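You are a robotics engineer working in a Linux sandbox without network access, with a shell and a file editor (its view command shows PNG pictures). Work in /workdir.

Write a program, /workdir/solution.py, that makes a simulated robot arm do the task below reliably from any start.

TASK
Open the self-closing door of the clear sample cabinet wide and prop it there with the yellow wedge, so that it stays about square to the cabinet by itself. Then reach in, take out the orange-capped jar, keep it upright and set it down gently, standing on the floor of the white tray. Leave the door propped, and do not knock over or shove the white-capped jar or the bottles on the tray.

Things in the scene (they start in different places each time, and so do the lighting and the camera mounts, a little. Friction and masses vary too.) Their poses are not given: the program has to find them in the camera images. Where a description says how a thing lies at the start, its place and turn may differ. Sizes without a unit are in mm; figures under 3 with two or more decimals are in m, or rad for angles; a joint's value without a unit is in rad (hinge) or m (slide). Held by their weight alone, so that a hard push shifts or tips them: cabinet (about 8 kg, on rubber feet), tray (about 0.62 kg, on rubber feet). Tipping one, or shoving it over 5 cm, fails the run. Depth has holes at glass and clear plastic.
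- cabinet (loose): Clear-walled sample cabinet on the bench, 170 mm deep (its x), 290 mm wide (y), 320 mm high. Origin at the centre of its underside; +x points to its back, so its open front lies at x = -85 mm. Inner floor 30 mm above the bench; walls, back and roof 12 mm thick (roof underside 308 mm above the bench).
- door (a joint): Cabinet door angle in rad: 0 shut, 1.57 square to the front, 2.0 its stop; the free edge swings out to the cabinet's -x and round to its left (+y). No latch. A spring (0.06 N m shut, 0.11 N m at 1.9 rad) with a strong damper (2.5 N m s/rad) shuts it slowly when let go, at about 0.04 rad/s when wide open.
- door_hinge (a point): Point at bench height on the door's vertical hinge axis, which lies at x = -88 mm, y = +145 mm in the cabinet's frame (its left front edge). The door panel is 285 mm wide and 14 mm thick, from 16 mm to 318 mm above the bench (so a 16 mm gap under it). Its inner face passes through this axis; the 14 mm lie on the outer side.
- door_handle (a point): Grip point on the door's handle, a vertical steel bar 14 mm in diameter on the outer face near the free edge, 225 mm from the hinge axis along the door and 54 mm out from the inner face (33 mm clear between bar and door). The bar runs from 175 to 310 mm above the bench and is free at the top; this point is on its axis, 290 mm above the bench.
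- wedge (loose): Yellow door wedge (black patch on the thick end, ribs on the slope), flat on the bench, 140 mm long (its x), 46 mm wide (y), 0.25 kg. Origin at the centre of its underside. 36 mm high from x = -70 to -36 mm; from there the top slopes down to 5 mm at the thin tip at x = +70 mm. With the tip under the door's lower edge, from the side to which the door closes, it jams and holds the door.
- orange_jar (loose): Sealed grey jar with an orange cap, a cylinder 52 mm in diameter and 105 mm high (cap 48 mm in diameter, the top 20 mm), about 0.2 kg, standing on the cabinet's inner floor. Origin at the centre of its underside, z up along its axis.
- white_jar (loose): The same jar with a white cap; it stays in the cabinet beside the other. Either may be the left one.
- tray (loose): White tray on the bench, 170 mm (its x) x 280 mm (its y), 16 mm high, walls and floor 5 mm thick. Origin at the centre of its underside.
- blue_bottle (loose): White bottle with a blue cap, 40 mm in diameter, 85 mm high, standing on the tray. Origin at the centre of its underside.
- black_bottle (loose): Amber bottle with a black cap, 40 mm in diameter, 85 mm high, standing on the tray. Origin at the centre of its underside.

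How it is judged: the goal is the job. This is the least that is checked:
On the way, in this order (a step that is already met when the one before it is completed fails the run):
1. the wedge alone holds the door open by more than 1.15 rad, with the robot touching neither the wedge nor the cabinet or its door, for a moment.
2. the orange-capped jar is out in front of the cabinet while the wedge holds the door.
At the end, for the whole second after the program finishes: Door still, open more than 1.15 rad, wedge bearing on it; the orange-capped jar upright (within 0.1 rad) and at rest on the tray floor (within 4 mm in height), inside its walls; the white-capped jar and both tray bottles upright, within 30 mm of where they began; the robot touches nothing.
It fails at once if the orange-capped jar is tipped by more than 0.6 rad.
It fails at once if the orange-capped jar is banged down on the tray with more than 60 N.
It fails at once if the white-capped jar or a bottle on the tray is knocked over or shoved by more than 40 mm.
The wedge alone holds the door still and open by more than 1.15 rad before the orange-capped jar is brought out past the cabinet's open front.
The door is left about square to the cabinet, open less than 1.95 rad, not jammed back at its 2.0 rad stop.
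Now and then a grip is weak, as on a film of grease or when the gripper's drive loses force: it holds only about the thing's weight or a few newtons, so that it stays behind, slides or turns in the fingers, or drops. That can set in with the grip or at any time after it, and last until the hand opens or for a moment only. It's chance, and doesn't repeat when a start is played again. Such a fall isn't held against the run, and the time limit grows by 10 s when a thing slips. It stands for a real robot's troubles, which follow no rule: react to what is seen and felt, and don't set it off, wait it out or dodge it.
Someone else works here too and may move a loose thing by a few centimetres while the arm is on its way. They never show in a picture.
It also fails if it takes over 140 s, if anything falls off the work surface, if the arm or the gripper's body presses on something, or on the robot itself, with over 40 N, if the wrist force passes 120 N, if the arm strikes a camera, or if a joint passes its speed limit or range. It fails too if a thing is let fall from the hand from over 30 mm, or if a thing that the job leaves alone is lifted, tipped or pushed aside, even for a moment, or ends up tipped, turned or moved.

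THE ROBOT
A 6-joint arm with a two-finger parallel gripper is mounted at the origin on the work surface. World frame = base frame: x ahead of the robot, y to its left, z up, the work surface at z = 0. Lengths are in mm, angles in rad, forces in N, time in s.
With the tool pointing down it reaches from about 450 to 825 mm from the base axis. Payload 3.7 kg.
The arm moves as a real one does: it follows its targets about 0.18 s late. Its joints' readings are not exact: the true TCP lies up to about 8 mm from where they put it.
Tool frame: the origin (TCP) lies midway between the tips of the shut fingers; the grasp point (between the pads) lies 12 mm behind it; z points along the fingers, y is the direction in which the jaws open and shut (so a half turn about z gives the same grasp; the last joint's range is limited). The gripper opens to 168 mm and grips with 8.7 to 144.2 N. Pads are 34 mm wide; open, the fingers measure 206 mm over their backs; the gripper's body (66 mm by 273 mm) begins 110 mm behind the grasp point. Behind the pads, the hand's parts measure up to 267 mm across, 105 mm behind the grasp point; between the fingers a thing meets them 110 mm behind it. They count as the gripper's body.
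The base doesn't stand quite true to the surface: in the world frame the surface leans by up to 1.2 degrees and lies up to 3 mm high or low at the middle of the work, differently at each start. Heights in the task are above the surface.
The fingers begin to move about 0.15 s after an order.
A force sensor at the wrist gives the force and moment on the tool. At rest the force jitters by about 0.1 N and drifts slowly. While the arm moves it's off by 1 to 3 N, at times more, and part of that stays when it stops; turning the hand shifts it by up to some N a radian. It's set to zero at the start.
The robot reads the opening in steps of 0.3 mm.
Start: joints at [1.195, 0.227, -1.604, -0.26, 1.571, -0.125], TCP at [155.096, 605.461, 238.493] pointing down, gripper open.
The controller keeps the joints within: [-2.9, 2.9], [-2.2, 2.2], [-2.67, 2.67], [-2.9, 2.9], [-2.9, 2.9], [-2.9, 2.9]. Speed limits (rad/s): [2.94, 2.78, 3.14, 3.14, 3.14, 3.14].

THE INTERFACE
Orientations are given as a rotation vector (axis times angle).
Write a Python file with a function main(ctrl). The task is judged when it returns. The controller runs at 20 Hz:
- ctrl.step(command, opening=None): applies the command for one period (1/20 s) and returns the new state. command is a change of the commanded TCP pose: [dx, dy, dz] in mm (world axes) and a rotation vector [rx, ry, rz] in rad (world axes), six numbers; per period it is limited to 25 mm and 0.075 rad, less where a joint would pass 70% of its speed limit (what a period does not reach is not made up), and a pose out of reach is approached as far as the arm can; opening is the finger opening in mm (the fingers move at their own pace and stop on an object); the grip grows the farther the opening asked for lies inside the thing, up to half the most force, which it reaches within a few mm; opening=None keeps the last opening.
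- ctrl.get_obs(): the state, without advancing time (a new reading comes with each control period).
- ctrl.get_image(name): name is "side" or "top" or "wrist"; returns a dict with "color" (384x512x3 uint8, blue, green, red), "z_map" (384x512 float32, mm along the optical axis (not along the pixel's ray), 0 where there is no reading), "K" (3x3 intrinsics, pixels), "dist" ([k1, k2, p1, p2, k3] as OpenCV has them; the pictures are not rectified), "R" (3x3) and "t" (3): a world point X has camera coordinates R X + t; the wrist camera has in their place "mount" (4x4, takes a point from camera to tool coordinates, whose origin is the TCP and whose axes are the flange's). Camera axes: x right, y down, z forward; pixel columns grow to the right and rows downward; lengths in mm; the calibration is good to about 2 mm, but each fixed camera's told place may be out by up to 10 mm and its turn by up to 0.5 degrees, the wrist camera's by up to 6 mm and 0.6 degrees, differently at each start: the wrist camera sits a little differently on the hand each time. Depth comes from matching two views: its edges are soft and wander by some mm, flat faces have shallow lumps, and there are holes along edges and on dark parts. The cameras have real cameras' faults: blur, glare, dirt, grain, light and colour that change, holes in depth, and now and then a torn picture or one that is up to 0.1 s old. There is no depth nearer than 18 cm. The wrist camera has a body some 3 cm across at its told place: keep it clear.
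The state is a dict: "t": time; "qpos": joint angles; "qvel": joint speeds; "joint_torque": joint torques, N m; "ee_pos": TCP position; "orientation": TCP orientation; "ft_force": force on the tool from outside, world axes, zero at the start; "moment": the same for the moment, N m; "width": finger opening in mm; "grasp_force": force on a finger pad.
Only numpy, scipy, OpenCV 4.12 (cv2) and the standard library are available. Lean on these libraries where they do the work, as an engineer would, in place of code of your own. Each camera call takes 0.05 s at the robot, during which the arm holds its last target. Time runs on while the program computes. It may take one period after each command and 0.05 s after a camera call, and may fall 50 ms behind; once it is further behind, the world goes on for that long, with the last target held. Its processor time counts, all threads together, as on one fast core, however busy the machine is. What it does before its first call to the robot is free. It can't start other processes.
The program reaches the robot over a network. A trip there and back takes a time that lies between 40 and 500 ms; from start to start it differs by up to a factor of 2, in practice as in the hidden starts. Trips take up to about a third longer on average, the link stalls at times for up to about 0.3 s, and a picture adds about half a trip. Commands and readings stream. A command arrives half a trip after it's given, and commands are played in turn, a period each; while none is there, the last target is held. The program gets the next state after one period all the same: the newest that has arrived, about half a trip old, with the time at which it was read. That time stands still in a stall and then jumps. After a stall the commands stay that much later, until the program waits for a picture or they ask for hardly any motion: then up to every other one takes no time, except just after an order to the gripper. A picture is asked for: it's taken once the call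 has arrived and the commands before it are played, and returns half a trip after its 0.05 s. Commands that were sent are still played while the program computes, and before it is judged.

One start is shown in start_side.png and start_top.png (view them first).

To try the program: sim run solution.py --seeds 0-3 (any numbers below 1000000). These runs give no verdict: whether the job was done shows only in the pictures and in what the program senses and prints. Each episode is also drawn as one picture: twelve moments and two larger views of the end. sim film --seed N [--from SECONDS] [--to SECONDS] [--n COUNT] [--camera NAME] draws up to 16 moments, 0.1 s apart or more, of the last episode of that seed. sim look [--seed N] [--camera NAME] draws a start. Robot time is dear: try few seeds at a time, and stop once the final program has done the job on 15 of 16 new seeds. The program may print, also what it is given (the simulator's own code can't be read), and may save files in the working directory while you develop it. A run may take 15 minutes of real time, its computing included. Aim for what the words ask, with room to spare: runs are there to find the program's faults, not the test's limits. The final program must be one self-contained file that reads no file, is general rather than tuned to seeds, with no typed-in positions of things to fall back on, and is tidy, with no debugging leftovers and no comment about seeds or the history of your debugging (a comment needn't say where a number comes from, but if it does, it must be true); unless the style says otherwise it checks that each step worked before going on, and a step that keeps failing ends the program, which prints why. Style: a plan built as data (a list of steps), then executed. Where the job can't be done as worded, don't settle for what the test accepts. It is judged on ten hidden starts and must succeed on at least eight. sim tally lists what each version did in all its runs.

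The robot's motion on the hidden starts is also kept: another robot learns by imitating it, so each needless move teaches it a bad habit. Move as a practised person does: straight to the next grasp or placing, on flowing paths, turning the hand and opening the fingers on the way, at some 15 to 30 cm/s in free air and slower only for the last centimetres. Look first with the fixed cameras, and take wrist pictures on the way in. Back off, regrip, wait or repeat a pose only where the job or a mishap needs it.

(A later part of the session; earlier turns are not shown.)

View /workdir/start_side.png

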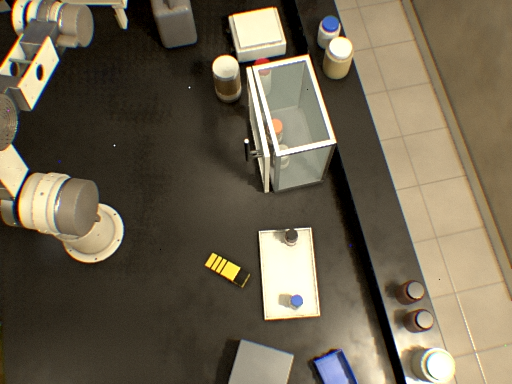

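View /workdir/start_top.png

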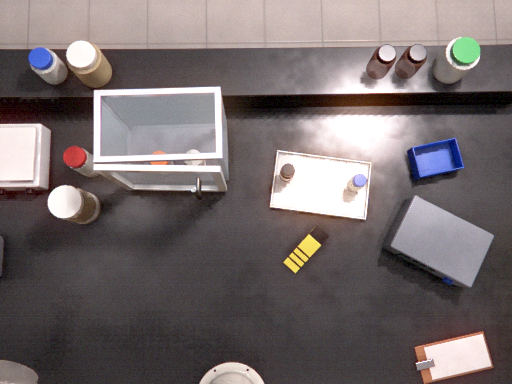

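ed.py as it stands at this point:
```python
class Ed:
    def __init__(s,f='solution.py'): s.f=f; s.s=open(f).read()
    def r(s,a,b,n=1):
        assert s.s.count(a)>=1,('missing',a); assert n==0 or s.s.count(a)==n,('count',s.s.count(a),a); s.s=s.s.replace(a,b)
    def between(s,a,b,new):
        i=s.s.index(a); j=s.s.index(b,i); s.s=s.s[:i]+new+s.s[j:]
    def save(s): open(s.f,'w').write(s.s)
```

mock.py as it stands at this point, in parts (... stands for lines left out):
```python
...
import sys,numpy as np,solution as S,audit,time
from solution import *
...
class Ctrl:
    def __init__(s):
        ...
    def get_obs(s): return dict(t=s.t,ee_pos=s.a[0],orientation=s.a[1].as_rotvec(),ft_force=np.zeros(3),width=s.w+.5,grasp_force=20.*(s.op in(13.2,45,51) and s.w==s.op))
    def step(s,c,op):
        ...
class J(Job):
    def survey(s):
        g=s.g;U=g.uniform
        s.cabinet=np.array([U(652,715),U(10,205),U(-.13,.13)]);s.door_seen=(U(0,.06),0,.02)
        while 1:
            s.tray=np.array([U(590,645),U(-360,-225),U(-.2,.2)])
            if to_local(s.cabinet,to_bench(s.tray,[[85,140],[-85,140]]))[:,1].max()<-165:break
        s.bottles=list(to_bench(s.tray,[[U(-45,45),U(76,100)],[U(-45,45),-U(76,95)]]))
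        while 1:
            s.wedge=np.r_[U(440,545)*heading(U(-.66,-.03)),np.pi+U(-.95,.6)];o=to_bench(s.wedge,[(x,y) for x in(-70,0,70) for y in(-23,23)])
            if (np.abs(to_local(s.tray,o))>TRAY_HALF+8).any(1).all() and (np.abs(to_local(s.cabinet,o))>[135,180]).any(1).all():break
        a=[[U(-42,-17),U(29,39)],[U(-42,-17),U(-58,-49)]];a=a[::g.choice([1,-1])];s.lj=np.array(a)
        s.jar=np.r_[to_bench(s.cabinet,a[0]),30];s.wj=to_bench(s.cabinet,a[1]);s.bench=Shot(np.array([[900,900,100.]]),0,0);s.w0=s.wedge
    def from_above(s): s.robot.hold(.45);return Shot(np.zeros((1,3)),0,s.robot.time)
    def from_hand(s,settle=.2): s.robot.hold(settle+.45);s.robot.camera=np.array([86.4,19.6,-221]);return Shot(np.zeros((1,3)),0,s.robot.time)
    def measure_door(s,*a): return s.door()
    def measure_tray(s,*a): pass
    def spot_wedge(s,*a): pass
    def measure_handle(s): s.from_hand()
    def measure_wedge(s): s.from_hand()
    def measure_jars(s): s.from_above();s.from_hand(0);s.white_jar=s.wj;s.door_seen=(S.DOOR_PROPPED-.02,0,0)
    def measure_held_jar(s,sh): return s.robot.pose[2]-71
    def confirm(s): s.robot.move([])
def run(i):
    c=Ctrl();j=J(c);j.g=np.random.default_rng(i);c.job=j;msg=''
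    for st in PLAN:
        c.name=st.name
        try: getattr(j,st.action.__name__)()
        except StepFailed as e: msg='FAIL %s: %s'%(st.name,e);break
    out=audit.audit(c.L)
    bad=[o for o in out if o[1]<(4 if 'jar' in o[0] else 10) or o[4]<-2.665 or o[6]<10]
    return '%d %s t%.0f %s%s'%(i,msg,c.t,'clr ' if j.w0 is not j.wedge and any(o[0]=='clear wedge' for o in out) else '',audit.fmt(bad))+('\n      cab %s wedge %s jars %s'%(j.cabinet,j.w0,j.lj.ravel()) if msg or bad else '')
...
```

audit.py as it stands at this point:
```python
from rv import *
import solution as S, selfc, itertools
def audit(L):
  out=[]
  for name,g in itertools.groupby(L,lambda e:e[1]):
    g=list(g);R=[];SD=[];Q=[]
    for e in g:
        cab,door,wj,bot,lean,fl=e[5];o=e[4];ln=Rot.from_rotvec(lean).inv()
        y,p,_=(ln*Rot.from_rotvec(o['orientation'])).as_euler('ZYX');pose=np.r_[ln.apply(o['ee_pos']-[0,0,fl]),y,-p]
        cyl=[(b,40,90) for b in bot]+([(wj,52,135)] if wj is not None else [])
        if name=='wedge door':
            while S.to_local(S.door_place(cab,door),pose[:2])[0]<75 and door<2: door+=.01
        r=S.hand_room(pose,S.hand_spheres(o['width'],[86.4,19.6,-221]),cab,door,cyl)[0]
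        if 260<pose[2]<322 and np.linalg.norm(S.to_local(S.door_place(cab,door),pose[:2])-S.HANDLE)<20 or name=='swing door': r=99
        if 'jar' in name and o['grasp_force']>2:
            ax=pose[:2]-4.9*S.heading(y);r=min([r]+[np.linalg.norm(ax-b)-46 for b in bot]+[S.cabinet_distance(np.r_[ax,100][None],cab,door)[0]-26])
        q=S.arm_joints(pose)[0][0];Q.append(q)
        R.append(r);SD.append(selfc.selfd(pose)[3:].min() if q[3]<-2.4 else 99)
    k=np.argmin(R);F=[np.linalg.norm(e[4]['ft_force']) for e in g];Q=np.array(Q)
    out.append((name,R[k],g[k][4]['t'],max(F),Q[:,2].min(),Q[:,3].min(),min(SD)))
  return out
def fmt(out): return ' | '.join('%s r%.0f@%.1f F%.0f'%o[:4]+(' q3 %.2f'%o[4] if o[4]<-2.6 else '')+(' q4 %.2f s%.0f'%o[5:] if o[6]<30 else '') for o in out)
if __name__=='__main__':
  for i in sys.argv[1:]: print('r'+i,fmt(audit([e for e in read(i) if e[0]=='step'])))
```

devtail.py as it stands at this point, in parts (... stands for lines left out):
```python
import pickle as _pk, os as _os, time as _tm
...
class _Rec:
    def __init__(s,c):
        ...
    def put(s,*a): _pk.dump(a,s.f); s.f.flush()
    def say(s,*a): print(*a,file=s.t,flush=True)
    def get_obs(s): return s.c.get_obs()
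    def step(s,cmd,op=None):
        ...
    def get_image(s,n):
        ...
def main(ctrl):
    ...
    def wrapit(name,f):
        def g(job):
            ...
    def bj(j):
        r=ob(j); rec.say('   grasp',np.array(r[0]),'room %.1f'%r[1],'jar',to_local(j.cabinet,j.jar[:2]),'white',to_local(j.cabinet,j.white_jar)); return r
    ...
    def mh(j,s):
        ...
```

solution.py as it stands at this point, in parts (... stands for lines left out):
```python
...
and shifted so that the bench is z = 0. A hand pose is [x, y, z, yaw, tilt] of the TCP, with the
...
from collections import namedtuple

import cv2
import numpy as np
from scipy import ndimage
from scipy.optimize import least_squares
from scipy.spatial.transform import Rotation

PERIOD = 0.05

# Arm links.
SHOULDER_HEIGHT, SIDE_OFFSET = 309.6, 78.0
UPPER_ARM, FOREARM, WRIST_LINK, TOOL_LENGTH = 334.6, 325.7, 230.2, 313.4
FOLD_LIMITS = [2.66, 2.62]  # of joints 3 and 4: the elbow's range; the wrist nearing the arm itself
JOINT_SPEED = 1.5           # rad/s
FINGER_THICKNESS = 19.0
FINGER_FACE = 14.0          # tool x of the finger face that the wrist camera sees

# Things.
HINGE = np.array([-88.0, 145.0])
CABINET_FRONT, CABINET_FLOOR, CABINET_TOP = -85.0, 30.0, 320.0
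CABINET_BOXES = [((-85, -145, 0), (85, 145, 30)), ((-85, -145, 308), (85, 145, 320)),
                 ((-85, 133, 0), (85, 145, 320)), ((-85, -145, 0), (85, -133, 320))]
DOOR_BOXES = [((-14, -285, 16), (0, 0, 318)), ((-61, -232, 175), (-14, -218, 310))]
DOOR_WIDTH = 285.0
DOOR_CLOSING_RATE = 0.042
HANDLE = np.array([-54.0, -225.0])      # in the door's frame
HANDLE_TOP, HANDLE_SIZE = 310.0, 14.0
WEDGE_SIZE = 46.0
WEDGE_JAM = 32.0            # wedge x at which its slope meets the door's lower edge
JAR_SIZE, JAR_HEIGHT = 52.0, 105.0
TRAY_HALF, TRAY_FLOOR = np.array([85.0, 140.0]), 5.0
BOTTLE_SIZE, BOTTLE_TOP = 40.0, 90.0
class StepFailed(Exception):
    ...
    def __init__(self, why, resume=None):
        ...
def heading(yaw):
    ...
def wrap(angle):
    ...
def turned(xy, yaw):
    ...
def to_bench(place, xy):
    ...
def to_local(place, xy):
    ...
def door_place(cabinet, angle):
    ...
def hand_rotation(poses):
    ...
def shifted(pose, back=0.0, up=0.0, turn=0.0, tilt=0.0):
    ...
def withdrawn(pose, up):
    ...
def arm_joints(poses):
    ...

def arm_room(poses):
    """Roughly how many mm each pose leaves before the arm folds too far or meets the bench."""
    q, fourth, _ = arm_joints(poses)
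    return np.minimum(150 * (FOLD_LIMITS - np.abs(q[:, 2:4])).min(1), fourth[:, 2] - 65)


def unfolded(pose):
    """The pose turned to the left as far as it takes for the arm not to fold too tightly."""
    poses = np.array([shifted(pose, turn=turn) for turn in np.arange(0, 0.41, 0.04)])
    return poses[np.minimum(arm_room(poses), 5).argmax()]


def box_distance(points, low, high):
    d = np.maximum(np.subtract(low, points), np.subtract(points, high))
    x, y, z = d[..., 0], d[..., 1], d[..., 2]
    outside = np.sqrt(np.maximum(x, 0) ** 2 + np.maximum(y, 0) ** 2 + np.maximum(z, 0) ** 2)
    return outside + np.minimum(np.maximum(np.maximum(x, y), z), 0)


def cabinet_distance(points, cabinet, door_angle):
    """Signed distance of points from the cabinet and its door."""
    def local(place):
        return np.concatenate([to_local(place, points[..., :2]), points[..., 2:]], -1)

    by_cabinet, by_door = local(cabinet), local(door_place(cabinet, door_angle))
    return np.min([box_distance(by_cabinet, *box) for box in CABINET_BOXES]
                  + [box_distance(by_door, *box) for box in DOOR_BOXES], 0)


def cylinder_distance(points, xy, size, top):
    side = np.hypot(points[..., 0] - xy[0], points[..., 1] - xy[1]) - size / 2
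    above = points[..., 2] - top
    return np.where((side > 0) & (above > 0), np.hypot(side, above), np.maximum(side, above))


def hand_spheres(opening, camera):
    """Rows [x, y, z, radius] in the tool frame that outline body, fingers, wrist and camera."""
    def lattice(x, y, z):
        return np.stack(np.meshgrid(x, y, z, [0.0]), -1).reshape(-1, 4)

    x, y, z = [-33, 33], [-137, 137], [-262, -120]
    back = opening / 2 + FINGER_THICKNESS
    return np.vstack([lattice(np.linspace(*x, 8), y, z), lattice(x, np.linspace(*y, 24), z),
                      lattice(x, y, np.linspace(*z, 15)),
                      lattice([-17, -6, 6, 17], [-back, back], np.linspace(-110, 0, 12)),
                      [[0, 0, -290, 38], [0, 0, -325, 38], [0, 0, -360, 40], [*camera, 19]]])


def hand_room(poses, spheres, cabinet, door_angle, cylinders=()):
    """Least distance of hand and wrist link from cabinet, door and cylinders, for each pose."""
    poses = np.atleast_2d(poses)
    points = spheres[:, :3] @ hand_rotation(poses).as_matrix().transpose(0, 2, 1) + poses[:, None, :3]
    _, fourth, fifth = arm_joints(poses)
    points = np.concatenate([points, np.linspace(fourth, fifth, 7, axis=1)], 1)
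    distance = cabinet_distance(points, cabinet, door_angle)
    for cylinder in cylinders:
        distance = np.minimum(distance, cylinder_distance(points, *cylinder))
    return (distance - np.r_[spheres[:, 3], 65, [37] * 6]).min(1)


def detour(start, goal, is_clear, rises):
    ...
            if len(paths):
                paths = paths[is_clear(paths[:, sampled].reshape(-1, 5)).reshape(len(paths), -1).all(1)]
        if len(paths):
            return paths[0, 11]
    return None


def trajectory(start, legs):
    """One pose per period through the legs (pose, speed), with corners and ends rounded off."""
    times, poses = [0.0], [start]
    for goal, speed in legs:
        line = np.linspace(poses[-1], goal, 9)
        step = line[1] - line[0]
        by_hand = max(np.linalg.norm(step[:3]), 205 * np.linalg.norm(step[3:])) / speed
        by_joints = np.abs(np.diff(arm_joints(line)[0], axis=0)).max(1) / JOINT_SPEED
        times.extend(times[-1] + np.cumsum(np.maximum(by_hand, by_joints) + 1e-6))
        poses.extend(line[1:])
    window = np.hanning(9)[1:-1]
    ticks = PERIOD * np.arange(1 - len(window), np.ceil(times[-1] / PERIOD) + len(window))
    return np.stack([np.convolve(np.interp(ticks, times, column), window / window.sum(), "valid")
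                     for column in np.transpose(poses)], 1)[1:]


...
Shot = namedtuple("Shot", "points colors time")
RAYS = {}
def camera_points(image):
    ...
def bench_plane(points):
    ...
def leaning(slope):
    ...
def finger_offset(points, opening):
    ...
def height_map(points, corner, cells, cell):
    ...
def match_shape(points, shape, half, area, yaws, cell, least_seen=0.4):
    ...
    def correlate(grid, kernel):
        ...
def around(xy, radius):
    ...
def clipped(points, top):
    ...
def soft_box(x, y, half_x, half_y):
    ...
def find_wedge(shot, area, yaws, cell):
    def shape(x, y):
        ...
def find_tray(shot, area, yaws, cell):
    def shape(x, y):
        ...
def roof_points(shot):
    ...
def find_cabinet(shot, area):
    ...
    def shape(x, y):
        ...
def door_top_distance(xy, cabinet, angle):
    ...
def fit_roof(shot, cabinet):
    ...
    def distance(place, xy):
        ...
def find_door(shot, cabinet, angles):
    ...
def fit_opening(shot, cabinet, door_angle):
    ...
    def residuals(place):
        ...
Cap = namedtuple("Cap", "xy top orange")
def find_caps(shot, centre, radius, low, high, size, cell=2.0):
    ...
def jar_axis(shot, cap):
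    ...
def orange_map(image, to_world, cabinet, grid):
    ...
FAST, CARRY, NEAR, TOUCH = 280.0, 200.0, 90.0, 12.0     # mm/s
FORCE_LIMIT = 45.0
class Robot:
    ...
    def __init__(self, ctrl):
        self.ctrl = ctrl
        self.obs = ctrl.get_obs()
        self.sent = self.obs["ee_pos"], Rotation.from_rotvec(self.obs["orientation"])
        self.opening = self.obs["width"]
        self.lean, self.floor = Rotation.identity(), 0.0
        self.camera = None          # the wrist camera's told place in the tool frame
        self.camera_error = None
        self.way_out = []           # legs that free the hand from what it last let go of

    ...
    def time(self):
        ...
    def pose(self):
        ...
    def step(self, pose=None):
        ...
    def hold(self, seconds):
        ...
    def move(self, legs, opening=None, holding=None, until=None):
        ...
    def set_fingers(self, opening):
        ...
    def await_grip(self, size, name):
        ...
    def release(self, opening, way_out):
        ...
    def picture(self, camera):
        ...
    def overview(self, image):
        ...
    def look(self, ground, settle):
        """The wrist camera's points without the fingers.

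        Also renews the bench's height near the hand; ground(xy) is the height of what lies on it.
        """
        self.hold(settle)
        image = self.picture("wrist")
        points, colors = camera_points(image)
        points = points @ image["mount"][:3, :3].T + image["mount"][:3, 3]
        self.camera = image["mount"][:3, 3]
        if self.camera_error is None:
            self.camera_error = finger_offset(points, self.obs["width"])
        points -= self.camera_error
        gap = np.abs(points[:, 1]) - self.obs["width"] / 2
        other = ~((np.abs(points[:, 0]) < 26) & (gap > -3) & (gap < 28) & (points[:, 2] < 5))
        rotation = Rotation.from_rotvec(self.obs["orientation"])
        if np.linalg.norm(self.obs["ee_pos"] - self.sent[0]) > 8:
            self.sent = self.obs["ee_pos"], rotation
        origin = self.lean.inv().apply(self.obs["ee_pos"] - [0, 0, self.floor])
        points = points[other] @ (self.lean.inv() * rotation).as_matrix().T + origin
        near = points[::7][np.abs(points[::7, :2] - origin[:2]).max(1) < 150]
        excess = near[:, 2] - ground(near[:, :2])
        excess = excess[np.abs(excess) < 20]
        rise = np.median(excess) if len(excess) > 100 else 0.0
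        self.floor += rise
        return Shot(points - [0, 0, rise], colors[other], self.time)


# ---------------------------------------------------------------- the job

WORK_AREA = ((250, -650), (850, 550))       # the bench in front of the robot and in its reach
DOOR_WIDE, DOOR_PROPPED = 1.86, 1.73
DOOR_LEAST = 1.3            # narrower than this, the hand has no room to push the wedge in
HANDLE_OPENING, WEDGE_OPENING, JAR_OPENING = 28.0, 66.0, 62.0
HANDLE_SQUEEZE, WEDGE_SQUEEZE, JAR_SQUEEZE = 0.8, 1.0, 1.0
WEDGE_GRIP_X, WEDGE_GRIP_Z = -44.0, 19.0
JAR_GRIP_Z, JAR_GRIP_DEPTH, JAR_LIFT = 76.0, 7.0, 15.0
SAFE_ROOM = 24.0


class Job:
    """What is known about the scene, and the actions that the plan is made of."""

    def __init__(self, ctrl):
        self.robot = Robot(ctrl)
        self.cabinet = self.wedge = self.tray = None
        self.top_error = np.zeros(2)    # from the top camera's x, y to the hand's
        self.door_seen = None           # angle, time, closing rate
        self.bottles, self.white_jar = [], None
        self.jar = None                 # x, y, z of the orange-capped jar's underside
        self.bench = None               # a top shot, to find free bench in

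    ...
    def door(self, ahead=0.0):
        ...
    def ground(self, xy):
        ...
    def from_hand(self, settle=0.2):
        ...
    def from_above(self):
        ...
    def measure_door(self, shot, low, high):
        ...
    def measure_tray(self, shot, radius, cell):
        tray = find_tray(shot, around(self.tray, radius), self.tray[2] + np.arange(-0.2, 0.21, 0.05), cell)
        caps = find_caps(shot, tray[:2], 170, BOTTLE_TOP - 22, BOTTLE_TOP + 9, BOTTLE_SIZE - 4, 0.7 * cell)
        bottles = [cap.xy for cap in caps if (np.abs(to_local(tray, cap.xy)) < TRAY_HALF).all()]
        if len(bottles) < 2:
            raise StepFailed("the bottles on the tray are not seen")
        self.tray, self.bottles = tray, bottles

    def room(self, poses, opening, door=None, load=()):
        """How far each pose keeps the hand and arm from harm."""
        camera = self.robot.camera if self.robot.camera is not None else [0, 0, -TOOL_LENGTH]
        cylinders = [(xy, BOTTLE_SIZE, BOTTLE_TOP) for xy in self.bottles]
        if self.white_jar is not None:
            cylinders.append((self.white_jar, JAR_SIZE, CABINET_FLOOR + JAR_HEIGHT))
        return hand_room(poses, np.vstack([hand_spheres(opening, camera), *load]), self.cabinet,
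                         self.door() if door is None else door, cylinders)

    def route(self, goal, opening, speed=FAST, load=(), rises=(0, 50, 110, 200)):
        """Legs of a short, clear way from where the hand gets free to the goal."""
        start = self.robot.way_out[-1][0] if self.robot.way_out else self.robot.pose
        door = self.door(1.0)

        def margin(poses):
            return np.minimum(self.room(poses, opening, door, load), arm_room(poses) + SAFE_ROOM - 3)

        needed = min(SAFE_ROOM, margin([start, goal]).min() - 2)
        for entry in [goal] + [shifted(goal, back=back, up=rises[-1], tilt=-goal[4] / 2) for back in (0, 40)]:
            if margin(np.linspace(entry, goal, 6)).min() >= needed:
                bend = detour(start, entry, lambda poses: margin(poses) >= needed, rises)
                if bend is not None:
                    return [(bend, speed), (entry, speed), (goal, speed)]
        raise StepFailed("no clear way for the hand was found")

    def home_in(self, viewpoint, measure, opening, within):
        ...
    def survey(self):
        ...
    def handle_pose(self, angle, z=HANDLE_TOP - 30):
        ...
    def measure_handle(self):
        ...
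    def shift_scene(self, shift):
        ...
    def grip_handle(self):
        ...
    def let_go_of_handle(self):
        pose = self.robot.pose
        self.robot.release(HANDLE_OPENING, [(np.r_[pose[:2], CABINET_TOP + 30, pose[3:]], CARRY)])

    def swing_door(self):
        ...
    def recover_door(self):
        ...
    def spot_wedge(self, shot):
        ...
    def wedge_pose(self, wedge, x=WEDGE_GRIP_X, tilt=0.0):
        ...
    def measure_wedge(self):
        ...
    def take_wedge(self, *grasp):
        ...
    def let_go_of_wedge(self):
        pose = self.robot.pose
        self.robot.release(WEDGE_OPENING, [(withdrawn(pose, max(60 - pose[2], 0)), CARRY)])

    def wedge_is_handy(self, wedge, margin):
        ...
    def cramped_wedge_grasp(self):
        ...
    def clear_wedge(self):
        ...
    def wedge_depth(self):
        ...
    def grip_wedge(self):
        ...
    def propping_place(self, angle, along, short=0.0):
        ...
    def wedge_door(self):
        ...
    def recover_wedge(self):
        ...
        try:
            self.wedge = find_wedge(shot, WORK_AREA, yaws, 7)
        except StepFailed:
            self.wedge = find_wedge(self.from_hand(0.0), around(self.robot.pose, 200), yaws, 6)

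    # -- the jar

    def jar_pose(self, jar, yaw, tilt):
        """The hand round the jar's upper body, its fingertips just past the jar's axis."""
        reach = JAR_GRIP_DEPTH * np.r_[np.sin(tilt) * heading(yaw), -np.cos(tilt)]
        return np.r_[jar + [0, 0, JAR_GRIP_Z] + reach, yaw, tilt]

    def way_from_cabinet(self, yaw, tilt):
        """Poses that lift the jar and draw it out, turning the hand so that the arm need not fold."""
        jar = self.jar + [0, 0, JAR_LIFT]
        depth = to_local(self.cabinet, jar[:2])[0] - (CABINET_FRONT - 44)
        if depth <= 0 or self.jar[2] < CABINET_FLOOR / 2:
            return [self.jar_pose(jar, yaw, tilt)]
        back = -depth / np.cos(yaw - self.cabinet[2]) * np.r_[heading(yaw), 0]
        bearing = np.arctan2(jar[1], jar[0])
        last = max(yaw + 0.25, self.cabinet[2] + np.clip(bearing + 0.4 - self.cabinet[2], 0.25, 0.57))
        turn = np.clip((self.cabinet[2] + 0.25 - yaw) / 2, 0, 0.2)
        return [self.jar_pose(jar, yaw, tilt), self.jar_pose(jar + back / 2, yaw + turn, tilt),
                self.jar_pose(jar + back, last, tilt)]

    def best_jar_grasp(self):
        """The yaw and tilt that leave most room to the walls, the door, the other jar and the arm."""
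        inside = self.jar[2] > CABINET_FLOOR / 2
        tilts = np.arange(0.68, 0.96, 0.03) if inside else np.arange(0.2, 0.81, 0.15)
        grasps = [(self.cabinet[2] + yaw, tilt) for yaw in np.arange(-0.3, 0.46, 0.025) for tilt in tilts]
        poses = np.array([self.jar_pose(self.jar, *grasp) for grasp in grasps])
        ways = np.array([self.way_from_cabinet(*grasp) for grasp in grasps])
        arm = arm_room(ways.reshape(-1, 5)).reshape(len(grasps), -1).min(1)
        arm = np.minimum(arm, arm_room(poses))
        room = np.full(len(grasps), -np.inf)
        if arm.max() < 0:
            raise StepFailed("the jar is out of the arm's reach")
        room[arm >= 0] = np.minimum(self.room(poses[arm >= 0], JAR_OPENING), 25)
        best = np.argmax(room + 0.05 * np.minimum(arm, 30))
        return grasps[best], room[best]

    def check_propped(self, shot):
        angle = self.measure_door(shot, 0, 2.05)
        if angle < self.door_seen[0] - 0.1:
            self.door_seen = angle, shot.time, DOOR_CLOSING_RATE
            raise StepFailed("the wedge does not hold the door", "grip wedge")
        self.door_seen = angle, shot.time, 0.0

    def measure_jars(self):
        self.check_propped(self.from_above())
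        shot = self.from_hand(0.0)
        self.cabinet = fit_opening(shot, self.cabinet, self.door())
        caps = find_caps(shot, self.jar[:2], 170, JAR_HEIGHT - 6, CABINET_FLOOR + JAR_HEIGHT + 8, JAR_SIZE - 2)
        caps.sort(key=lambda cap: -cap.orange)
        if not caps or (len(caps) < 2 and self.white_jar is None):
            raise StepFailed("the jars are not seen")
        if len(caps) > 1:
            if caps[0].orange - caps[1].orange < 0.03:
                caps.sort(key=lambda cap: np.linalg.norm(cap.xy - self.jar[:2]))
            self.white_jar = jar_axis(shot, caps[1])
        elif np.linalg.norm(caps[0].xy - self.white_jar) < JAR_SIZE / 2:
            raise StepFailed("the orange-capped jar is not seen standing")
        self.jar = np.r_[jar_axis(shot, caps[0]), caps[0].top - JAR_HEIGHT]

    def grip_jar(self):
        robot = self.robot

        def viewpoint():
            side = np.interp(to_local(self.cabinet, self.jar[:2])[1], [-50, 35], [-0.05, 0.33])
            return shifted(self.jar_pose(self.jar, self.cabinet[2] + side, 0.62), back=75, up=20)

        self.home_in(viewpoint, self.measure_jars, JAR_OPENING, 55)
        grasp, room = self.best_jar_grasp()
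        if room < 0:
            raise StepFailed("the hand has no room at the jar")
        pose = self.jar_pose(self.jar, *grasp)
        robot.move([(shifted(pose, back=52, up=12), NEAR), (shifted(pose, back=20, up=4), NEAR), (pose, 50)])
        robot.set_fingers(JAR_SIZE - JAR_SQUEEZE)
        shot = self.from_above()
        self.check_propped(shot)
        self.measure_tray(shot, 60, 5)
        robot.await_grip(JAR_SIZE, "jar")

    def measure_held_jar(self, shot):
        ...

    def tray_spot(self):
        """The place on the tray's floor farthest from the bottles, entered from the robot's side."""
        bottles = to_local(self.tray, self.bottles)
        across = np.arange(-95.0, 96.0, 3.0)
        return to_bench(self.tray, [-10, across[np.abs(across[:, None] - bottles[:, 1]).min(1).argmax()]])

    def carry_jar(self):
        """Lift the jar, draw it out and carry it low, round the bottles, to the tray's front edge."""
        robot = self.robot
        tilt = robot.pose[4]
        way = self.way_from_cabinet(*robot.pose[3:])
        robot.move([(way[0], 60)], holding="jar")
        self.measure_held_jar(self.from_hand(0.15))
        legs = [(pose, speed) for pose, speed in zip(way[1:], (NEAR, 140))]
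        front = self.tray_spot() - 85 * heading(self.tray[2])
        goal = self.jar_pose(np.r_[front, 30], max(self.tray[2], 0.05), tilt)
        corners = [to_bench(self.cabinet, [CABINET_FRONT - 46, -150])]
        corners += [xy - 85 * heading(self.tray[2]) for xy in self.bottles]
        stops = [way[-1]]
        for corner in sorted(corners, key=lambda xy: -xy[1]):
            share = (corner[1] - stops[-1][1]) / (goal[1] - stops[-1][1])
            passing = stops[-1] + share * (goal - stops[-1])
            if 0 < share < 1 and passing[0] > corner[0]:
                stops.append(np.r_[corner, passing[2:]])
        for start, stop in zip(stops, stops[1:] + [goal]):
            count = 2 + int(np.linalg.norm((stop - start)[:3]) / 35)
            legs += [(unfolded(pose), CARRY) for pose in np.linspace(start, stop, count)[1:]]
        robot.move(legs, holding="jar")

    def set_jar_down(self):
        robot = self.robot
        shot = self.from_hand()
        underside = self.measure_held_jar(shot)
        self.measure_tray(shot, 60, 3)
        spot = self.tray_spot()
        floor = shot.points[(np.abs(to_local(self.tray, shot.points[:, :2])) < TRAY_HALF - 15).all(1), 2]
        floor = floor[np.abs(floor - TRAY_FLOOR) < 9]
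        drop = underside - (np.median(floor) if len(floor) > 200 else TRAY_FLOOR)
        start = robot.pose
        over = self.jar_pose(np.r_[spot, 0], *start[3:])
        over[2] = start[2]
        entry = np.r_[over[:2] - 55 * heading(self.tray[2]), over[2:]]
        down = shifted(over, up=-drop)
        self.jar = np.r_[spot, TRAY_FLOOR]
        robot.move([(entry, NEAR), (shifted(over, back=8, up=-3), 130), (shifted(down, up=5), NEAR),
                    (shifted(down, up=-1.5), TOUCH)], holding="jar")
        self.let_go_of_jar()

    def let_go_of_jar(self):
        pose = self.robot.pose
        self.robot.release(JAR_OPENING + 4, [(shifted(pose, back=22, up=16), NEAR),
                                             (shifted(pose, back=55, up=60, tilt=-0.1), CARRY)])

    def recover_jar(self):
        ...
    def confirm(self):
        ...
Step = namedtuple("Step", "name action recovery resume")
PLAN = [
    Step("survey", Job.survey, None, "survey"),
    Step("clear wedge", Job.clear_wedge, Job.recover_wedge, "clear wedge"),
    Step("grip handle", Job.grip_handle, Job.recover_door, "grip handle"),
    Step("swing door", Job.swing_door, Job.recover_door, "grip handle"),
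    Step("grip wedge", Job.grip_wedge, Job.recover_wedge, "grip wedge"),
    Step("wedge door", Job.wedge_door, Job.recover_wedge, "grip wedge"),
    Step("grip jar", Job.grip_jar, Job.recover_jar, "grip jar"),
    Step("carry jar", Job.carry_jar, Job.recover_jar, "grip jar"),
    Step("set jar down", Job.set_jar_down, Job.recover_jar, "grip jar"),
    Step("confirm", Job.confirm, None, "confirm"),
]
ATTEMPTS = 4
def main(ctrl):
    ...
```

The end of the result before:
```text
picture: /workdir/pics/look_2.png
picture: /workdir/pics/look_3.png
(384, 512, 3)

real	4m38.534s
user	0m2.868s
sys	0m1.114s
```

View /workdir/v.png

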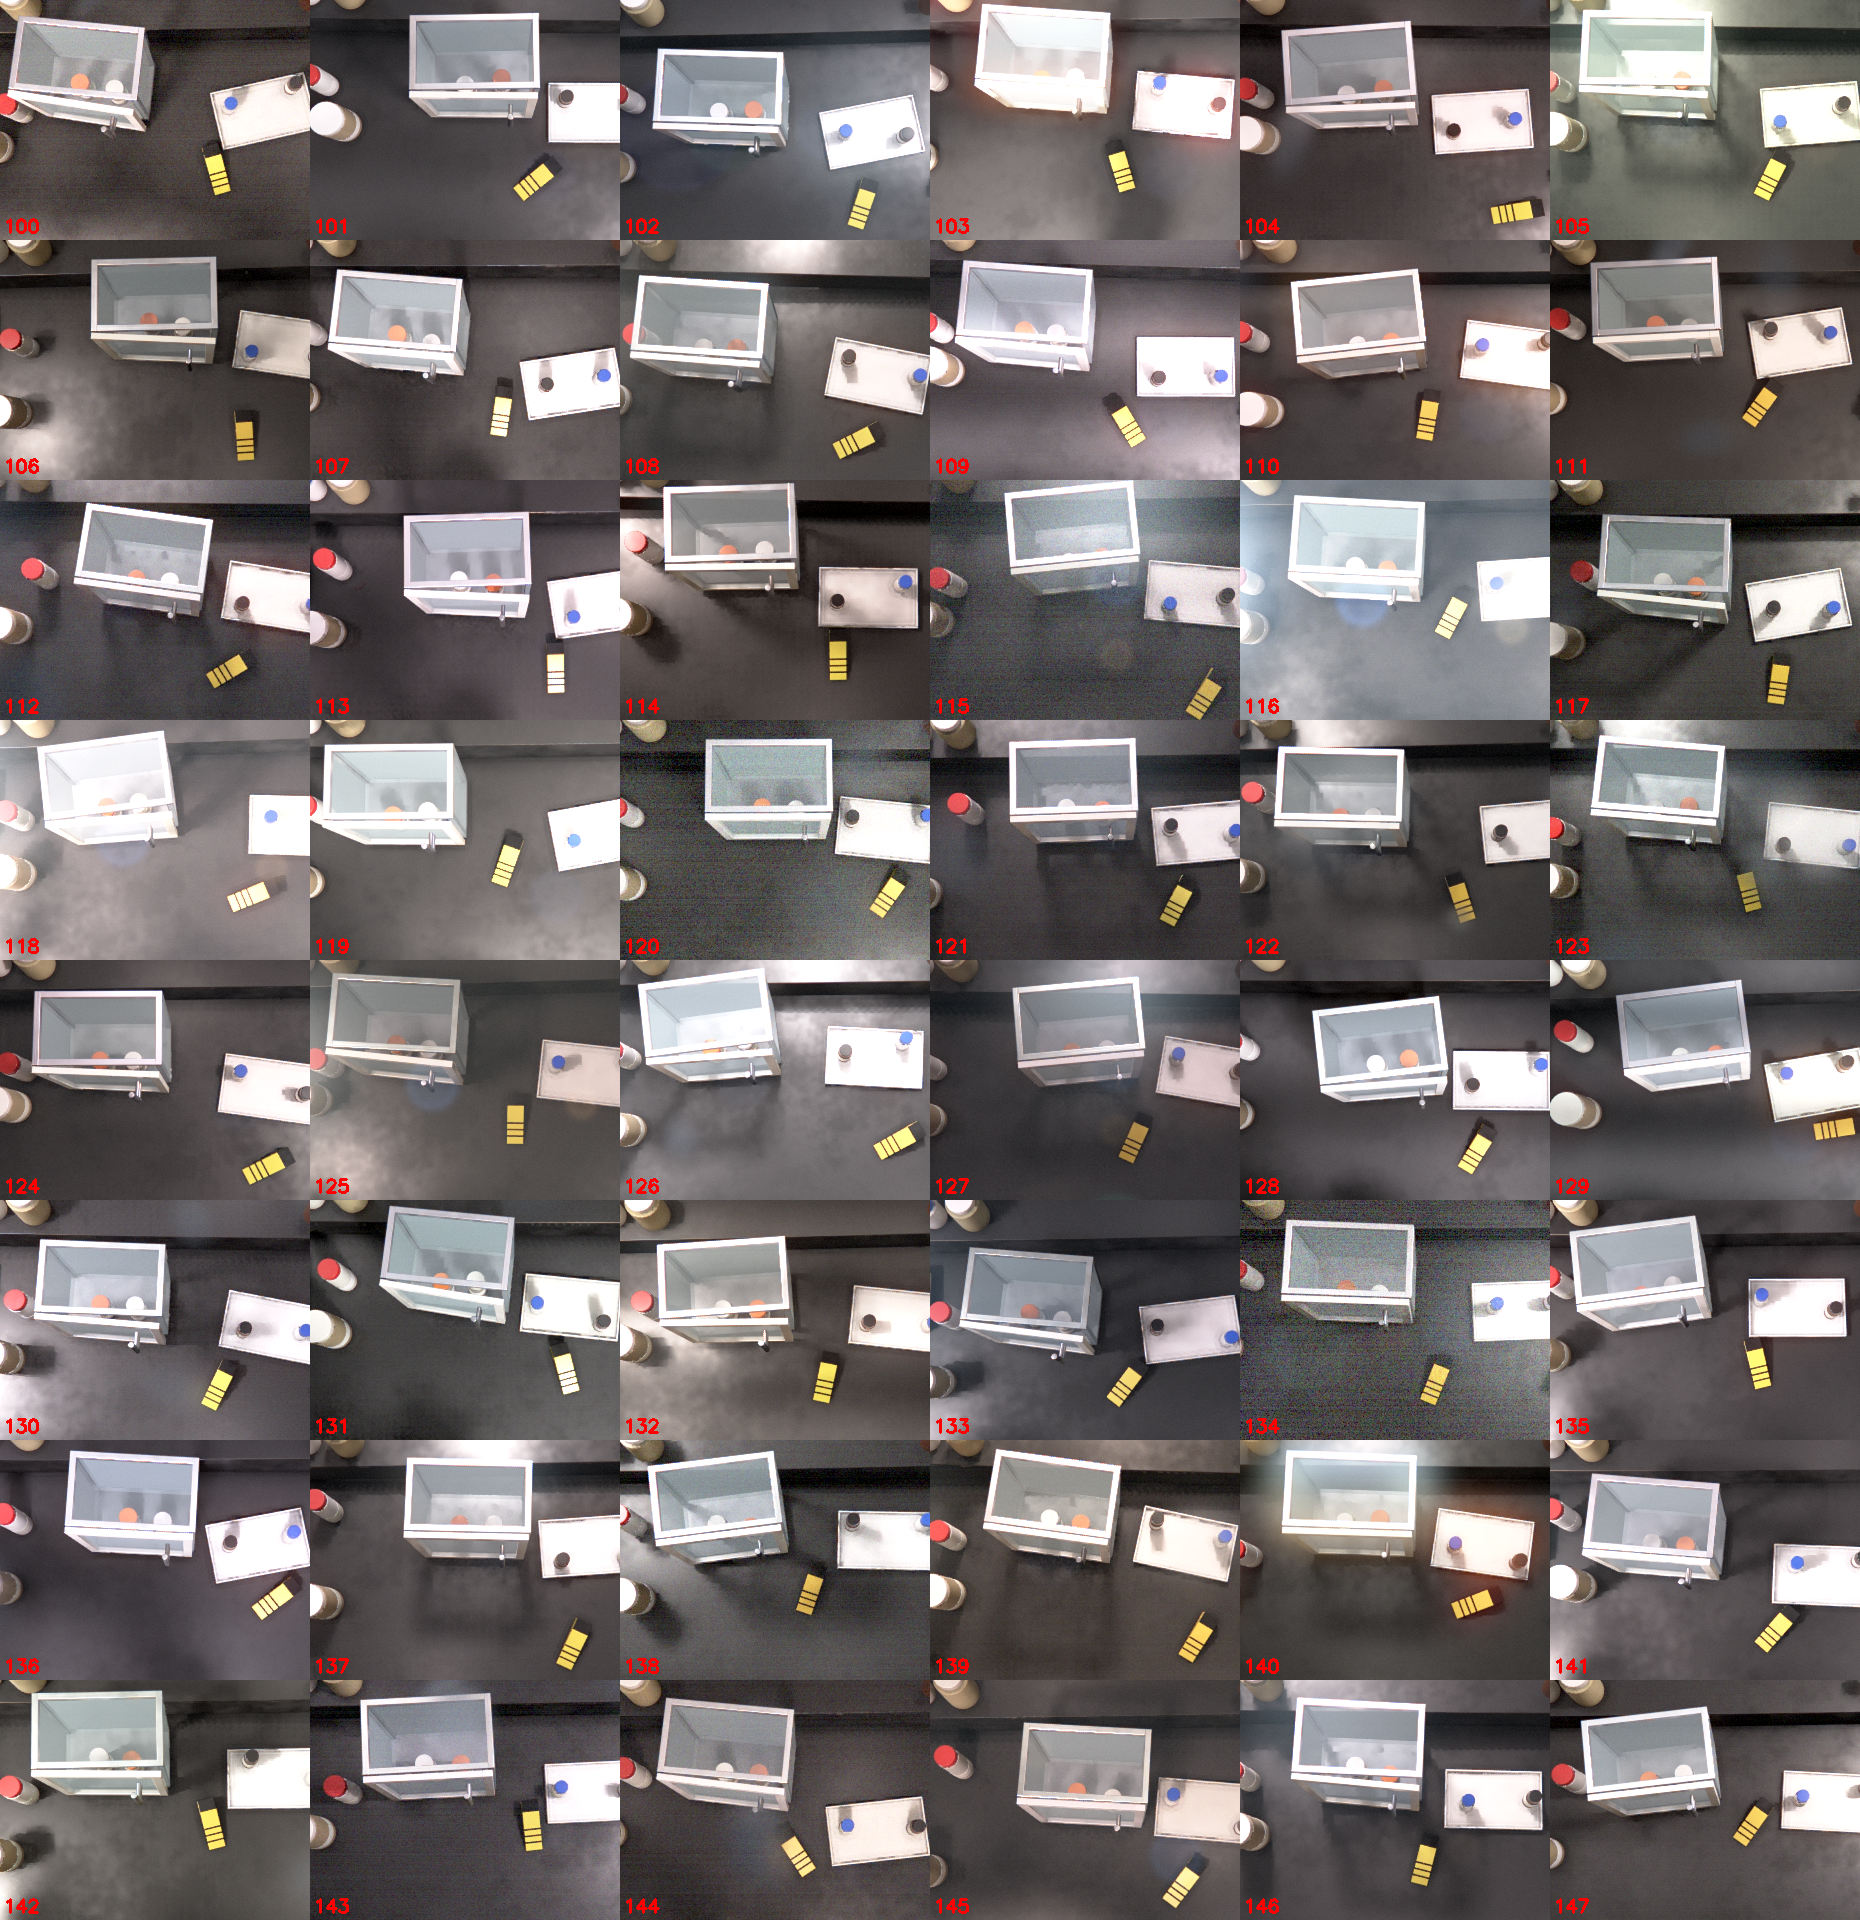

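```bash
cd /workdir; python3 - <<'E'
from ed import Ed
e=Ed()
e.r("FOLD_LIMITS = [2.66, 2.62]","FOLD_LIMITS = [2.66, 2.59]")
e.between("def unfolded(","def box_distance","")
e.between("def cabinet_distance(","def cylinder_distance",'''def boxes_distance(points, place, boxes):
    local = np.concatenate([to_local(place, points[..., :2]), points[..., 2:]], -1)
    return np.min([box_distance(local, *box) for box in boxes], 0)


def cabinet_distance(points, cabinet, door_angle, door_give=0.0):
    """Signed distance from the cabinet and its door; the door counts as `door_give` farther off."""
    return np.minimum(boxes_distance(points, cabinet, CABINET_BOXES),
                      boxes_distance(points, door_place(cabinet, door_angle), DOOR_BOXES) + door_give)


''')
e.r("def hand_room(poses, spheres, cabinet, door_angle, cylinders=()):","def hand_room(poses, spheres, cabinet, door_angle, cylinders, give=0.0):")
e.r('''cabinet, door and cylinders, for each pose."""''','''cabinet, door and cylinders, for each pose.

    Door and cylinders, which yield to a touch where the cabinet does not, count as `give` farther off.
    """''')
e.r("    distance = cabinet_distance(points, cabinet, door_angle)\n","    distance = cabinet_distance(points, cabinet, door_angle, give)\n")
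e.r("cylinder_distance(points, *cylinder))","cylinder_distance(points, *cylinder) + give)")
e.r("def room(self, poses, opening, door=None, load=()):","def room(self, poses, opening, door=None, load=(), give=0.0):")
e.r("self.door() if door is None else door, cylinders)","self.door() if door is None else door, cylinders, give)")
e.r("""        camera = self.robot.camera if self.robot.camera is not None else [0, 0, -TOOL_LENGTH]
""","")
e.r("hand_spheres(opening, camera), *load","hand_spheres(opening), *load")
e.r("def hand_spheres(opening, camera):","def hand_spheres(opening):")
e.r("[*camera, 19]","[*CAMERA_PLACE, 19]")
e.r("FINGER_THICKNESS = 19.0\n","FINGER_THICKNESS = 19.0\nCAMERA_PLACE = (86.4, 19.6, -221.0)     # of the wrist camera, in the tool frame\n")
e.r("        self.camera = None          # the wrist camera's told place in the tool frame\n","")
e.r("""        self.camera = image["mount"][:3, 3]\n""","")
e.between("        def margin(poses):",'        raise StepFailed("no clear way','''        ends = np.array([start, goal])
        end_room, fold = self.room(ends, opening, door, load), min(arm_room(ends).min() - 1, 3)

        def is_clear(poses):
            away = np.linalg.norm((poses[:, None] - ends) * POSE_SCALE, axis=2)
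            needed = np.minimum((end_room - 4 + 0.1 * away).min(1), SAFE_ROOM)
            return (self.room(poses, opening, door, load) >= needed) & (arm_room(poses) >= fold)

        for entry in [goal] + [shifted(goal, back=back, up=rises[-1], tilt=-goal[4] / 2) for back in (0, 40)]:
            if is_clear(np.linspace(entry, goal, 6)).all():
                bend = detour(start, entry, is_clear, rises)
                if bend is not None:
                    return [(bend, speed), (entry, speed), (goal, speed)]
''')
e.r("        door = self.door(1.0)\n\n","        door = self.door(1.0)\n")
e.r("""        step = line[1] - line[0]
        by_hand = max(np.linalg.norm(step[:3]), 205 * np.linalg.norm(step[3:])) / speed""","""        step = (line[1] - line[0]) * POSE_SCALE
        by_hand = max(np.linalg.norm(step[:3]), np.linalg.norm(step[3:])) / speed""")
e.r("PERIOD = 0.05\n","PERIOD = 0.05\nPOSE_SCALE = np.array([1, 1, 1, 205, 205])      # a radian of turn counts as this many mm of travel\n")
e.r('''def trajectory(''','''def cheapest_sequence(state_costs, change_costs):
    """One state per row of state_costs, so that they and the changes between them cost least."""
    total, parents = state_costs[0], []
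    for costs in state_costs[1:]:
        options = total[:, None] + change_costs
        parents.append(options.argmin(0))
        total = options.min(0) + costs
    sequence = [total.argmin()]
    for parent in reversed(parents):
        sequence.append(parent[sequence[-1]])
    return sequence[::-1]


def trajectory(''')
e.r("= 28.0, 66.0, 62.0","= 28.0, 66.0, 59.0")
e.between("    def jar_pose(","    def check_propped",'''    def jar_pose(self, jar, yaw, tilt):
        """The hand round the jar's upper body, its fingertips just past the jar's axis."""
        yaw, tilt = np.broadcast_arrays(yaw, tilt)
        axis = np.stack([np.sin(tilt) * np.cos(yaw), np.sin(tilt) * np.sin(yaw), -np.cos(tilt)], -1)
        position = jar + [0, 0, JAR_GRIP_Z] + JAR_GRIP_DEPTH * axis
        return np.concatenate([position, np.stack([yaw, tilt], -1)], -1)

    def held_jar(self):
        """Where the underside of a jar in the fingers is."""
        pose = self.robot.pose
        return pose[:3] - self.jar_pose(np.zeros(3), *pose[3:])[:3]

    def jar_in_cabinet(self):
        return self.jar[2] > CABINET_FLOOR / 2

    def best_jar_grasp(self):
        """The pose that leaves most room to the walls, the door, the other jar and the arm itself."""
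        if self.jar_in_cabinet():
            yaws, tilts = np.meshgrid(np.arange(-0.3, 0.42, 0.02), np.arange(0.74, 0.96, 0.04))
        else:
            yaws, tilts = np.meshgrid(np.arange(-0.3, 0.7, 0.1), np.arange(0.1, 0.81, 0.1))
        poses = self.jar_pose(self.jar, self.cabinet[2] + yaws.ravel(), tilts.ravel())
        arm = arm_room(poses)
        poses, arm = poses[arm > 5], arm[arm > 5]
        if not len(poses):
            raise StepFailed("the jar is out of the arm's reach")
        room = self.room(poses, JAR_OPENING, give=3)
        best = np.argmax(np.minimum(room, 11 if self.jar_in_cabinet() else 30) + 0.04 * np.minimum(arm, 50))
        if room[best] < 2:
            raise StepFailed("the hand has no room at the jar")
        return poses[best]

    def carrying_poses(self, stops):
        """Poses that take the held jar through the stops, the hand turning about it as room requires.

        Where the arm could not fold enough otherwise, the jar may lean by a few degrees.
        """
        stops = [self.held_jar(), *stops]
        points = np.vstack([np.linspace(a, b, 2 + int(np.linalg.norm(b - a) / 32))[1:]
                            for a, b in zip(stops, stops[1:])])
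        yaw = self.robot.pose[3]
        yaws = yaw + 0.07 * np.arange(np.floor((-0.35 - yaw) / 0.07), (0.85 - yaw) / 0.07)
        yaws, leans = (grid.ravel() for grid in np.meshgrid(yaws, [0, 0.05, 0.1, 0.15]))
        poses = self.jar_pose(points[:, None], yaws, self.jar_tilt - leans + np.zeros((len(points), 1)))
        arm = arm_room(poses.reshape(-1, 5)).reshape(poses.shape[:2])
        usable = arm > np.minimum(arm.max(1, keepdims=True), 4) - 5
        room = np.full(arm.shape, -50.0)
        room[usable] = self.room(poses[usable], JAR_SIZE, give=3)
        costs = np.maximum(20 - room, 0) ** 3 / 30 + 4 * np.maximum(4 - arm, 0) ** 2 + 600 * leans ** 2
        costs[0] += 1000 * ((yaws - yaw) ** 2 + (self.jar_tilt - leans - self.robot.pose[4]) ** 2)
        costs[-1] += 100 * (yaws - self.tray[2]) ** 2 + 1e6 * leans
        changes = 300 * ((yaws[:, None] - yaws) ** 2 + (leans[:, None] - leans) ** 2)
        poses = poses[np.arange(len(points)), cheapest_sequence(costs, changes)]
        poses[1:-1, 3:] = (poses[:-2, 3:] + 4 * poses[1:-1, 3:] + poses[2:, 3:]) / 6
        return poses

''')
e.between("        grasp, room = self.best_jar_grasp()","        robot.set_fingers(JAR_SIZE",'''        pose = self.best_jar_grasp()
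        self.jar_tilt = pose[4]
        robot.move([(shifted(pose, back=50, up=12, tilt=-0.13), NEAR),
                    (shifted(pose, back=20, up=4, tilt=-0.04), NEAR), (pose, 50)])
''')
e.r("        self.bench = None  ","        self.jar_tilt = None            # the hand's tilt at which the held jar is upright\n        self.bench = None  ")
e.r("""        pose = self.robot.pose
        top = pose[2] + JAR_GRIP_DEPTH * np.cos(pose[4]) + JAR_HEIGHT - JAR_GRIP_Z
        caps = find_caps(shot, pose[:2], 50,""","""        jar = self.held_jar()
        top = jar[2] + JAR_HEIGHT
        caps = find_caps(shot, jar[:2], 50,""")
e.between("    def carry_jar(","    def let_go_of_jar",'''    def carry_jar(self):
        """Lift the jar, draw it out and carry it low, round the bottles, to the tray's front edge."""
        robot = self.robot
        robot.move([(shifted(robot.pose, up=JAR_LIFT if self.jar_in_cabinet() else CARRY_HEIGHT), 60)],
                   holding="jar")
        self.measure_held_jar(self.from_hand(0.15))
        jar, yaw = self.held_jar(), robot.pose[3]
        stops = [jar]
        if self.jar_in_cabinet():
            depth = to_local(self.cabinet, jar[:2])[0] - CABINET_FRONT + 40
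            stops.append(jar - depth / np.cos(yaw - self.cabinet[2]) * np.r_[heading(yaw), 0])
        out = stops[-1]
        goal = np.r_[self.tray_spot() - 85 * heading(self.tray[2]), CARRY_HEIGHT]
        corners = [to_bench(self.cabinet, [CABINET_FRONT - 44, -150])]
        corners += [xy - 85 * heading(self.tray[2]) for xy in self.bottles]
        for corner in sorted(corners, key=lambda xy: abs(xy[1] - jar[1])):
            share = (corner[1] - stops[-1][1]) / (goal[1] - stops[-1][1])
            if 0 < share < 1 and stops[-1][0] + share * (goal - stops[-1])[0] > corner[0]:
                stops.append(np.r_[corner, CARRY_HEIGHT])
        poses = self.carrying_poses(stops[1:] + [goal])
        leaving = np.linalg.norm(poses[:, :2] - jar[:2], axis=1) < np.linalg.norm(out - jar)
        robot.move(zip(poses, np.where(leaving, 110, CARRY)), holding="jar")

    def set_jar_down(self):
        robot = self.robot
        shot = self.from_hand()
        sag = self.held_jar()[2] - self.measure_held_jar(shot)
        self.measure_tray(shot, 60, 3)
        floor = shot.points[(np.abs(to_local(self.tray, shot.points[:, :2])) < TRAY_HALF - 15).all(1), 2]
        floor = floor[np.abs(floor - TRAY_FLOOR) < 9]
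        floor = np.median(floor) if len(floor) > 200 else TRAY_FLOOR
        spot = self.tray_spot()
        poses = self.carrying_poses([np.r_[spot - 55 * heading(self.tray[2]), CARRY_HEIGHT + sag],
                                     np.r_[spot, CARRY_HEIGHT - 8 + sag]])
        down = self.jar_pose(np.r_[spot, floor + sag], *poses[-1, 3:])
        self.jar = np.r_[spot, TRAY_FLOOR]
        robot.move([(pose, 130) for pose in poses] + [(shifted(down, up=4), NEAR), (shifted(down, up=-1.5), TOUCH)],
                   holding="jar")
        self.let_go_of_jar()

''')
e.r("SAFE_ROOM = 24.0","CARRY_HEIGHT = 29.0         # of the jar's underside: just over the tray's rim\nSAFE_ROOM = 24.0")
e.save()
e=Ed('mock.py')
e.r("max()<-165","max()<-155");e.r("heading(U(-.66,-.03)),np.pi+U(-.95,.6)]","heading(U(-.75,-.03)),np.pi+U(-1.35,.55)]")
e.r("[135,180]).any(1).all():break","[135,180]).any(1).all() and to_local(s.cabinet,s.wedge[:2])[1]<-95 and np.linalg.norm(s.wedge[:2]-to_bench(s.cabinet,HINGE))>275:break")
e.r("U(29,39)","U(30,38)");e.r("U(-58,-49)","U(-57,-50)")
e.r("s.robot.camera=np.array([86.4,19.6,-221]);","")
e.r("return s.robot.pose[2]-71","return s.held_jar()[2]")
e.r("o[1]<(4 if 'jar' in o[0] else 10)","o[1]<(2 if 'jar' in o[0] else 7)")
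e.save()
e=Ed('audit.py');e.r(",[86.4,19.6,-221]","");e.save()
e=Ed('devtail.py');e.r("np.array(r[0]),'room %.1f'%r[1]","r[3:],'room',j.room(r,JAR_OPENING),j.room(r,JAR_OPENING,give=99)");e.r("to_local(j.cabinet,j.white_jar)","j.white_jar is not None and to_local(j.cabinet,j.white_jar)");e.save()
E
OMP_NUM_THREADS=1 python3 mock.py 0 120
```

```text
8  t33 grip jar r1@22.0 F0 q4 -2.53 s26
      cab [672.6  202.52  -0.05] wedge [ 380.9  -270.2     2.16] jars [-21.65  33.38 -35.6  -52.86]
9 FAIL clear wedge: the hand cannot get at the wedge t0 
      cab [706.83  65.93   0.03] wedge [533.97 -99.97   2.39] jars [-24.37  32.39 -23.48 -55.04]
20  t32 carry jar r12@25.3 F0 q3 -2.61 q4 -2.63 s5
      cab [669.64  99.92  -0.1 ] wedge [ 403.51 -237.86    1.93] jars [-21.67 -56.97 -40.69  36.46]
21 FAIL clear wedge: the hand cannot get at the wedge t0 
      cab [701.21 128.14   0.05] wedge [510.25 -17.98   2.19] jars [-20.65  35.59 -36.46 -55.71]
24 FAIL clear wedge: the hand cannot get at the wedge t0 
      cab [672.81  89.01   0.02] wedge [481.82 -34.3    1.85] jars [-21.93  34.82 -40.97 -54.67]
27  t35 clr 
30  t37 clr clear wedge r18@5.7 F0 q3 -2.68
      cab [666.86  93.68  -0.11] wedge [480.76 -96.24   2.95] jars [-19.93 -55.91 -23.41  34.06]
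31 FAIL clear wedge: the hand cannot get at the wedge t0 
      cab [708.9   23.2    0.04] wedge [ 527.43 -130.38    2.19] jars [-31.39  30.83 -34.88 -54.88]
34  t31 carry jar r4@25.8 F0 q3 -2.68 q4 -2.59 s11
      cab [652.25 180.07  -0.07] wedge [ 403.02 -205.17    3.55] jars [-39.71  32.5  -25.21 -52.61]
38  t36 clr 
43  t31 grip jar r2@22.1 F0
      cab [693.09  18.54  -0.12] wedge [ 455.12 -278.65    2.32] jars [-31.45  30.03 -34.28 -50.34]
46 FAIL clear wedge: the hand cannot get at the wedge t0 
      cab [709.05  25.06  -0.06] wedge [484.66 -87.03   1.9 ] jars [-23.74  36.18 -40.34 -56.26]
54  t33 grip jar r2@22.5 F0 q4 -2.51 s28
      cab [666.01 111.12  -0.11] wedge [ 410.79 -310.15    2.12] jars [-22.77  33.09 -21.41 -50.39]
57  t36 clr 
58 FAIL clear wedge: the hand cannot get at the wedge t0 
      cab [671.47 181.57  -0.07] wedge [467.35 -30.71   2.59] jars [-35.48  34.48 -18.44 -50.81]
60 FAIL clear wedge: no clear way for the hand was found t0 
      cab [672.43  15.29  -0.12] wedge [ 474.88 -166.84    2.79] jars [-36.76  33.45 -39.22 -54.95]
64  t31 grip jar r1@20.0 F0
      cab [711.44 112.05  -0.11] wedge [ 482.79 -123.52    1.88] jars [-18.    34.47 -29.38 -51.51]
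65 FAIL wedge door: no clear way for the hand was found t20 clr clear wedge r12@5.2 F0 q3 -2.72
      cab [654.99 111.05  -0.03] wedge [441.61 -30.99   2.73] jars [-32.63  36.85 -26.27 -53.61]
67  t36 clr clear wedge r21@5.1 F0 q3 -2.69
      cab [678.1   34.75   0.  ] wedge [435.51 -70.99   3.41] jars [-33.54 -54.36 -17.79  35.75]
68 FAIL clear wedge: no clear way for the hand was found t0 
      cab [682.52 175.42   0.05] wedge [517.42 -35.67   2.83] jars [-34.23  30.02 -31.47 -53.  ]
69  t35 clr 
71  t32 grip jar r-0@21.3 F0 q3 -2.61 q4 -2.56 s18
      cab [667.97 112.87   0.07] wedge [ 415.21 -239.98    3.05] jars [-19.24  31.68 -28.38 -50.53]
74  t32 grip jar r1@22.4 F0 q4 -2.50 s29
      cab [708.35 111.54   0.05] wedge [ 387.63 -350.88    2.08] jars [-19.46  30.81 -36.93 -55.2 ]
75 FAIL clear wedge: the hand cannot get at the wedge t0 
      cab [665.44  39.86   0.04] wedge [444.64 -66.35   2.13] jars [-22.58 -53.92 -37.85  36.31]
77  t32 carry jar r3@25.1 F0 q3 -2.62 q4 -2.60 s10
      cab [701.51 117.48  -0.07] wedge [ 398.97 -307.01    2.48] jars [-20.23  37.83 -24.32 -55.87]
78  t31 grip jar r1@20.4 F0
      cab [678.39 188.45   0.  ] wedge [ 453.15 -108.95    3.14] jars [-20.28  31.87 -18.85 -56.2 ]
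79  t31 grip jar r-0@21.5 F0
      cab [709.93  23.97   0.11] wedge [ 395.83 -313.56    1.87] jars [-18.16  30.46 -20.09 -51.14]
80 FAIL clear wedge: the hand cannot get at the wedge t0 
      cab [698.4   13.59  -0.12] wedge [ 449.   -144.63    2.35] jars [-28.5  -52.92 -26.4   32.39]
81  t36 clr 
87  t33 grip jar r1@21.4 F0 q4 -2.52 s28
      cab [687.96 162.79  -0.09] wedge [ 332.33 -288.91    1.95] jars [-19.91  35.64 -28.13 -55.26]
88  t31 grip jar r1@20.8 F0 q4 -2.56 s19
      cab [664.99 147.12   0.05] wedge [ 486.71 -155.87    2.19] jars [-20.55  32.19 -19.21 -53.15]
101  t31 grip jar r1@20.4 F0
      cab [711.44  80.09   0.07] wedge [ 468.93 -204.28    1.85] jars [-19.63  34.59 -32.24 -54.52]
102  t38 clr clear wedge r22@6.0 F0 q3 -2.72 | grip handle r13@10.9 F0 q3 -2.69
      cab [662.08 124.26   0.08] wedge [467.8  -89.47   2.82] jars [-18.94 -55.86 -18.89  37.95]
105  t33 carry jar r1@27.4 F0 q4 -2.58 s13
      cab [692.21 203.33  -0.1 ] wedge [ 424.73 -294.84    2.29] jars [-33.86  34.11 -30.6  -53.54]
108  t32 grip jar r-1@20.9 F0
      cab [705.93 133.29  -0.1 ] wedge [ 447.61 -218.86    2.02] jars [-17.02  31.5  -33.37 -55.44]
111 FAIL grip jar: no clear way for the hand was found t18 
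      cab [661.68  43.01   0.  ] wedge [ 396.26 -329.13    2.58] jars [-32.06  37.51 -34.36 -52.74]
112  t32 grip jar r2@21.5 F0 q4 -2.50 s30
      cab [659.34 174.61   0.08] wedge [ 392.91 -222.75    2.22] jars [-22.96  31.53 -41.12 -53.6 ]
116  t36 clr
```

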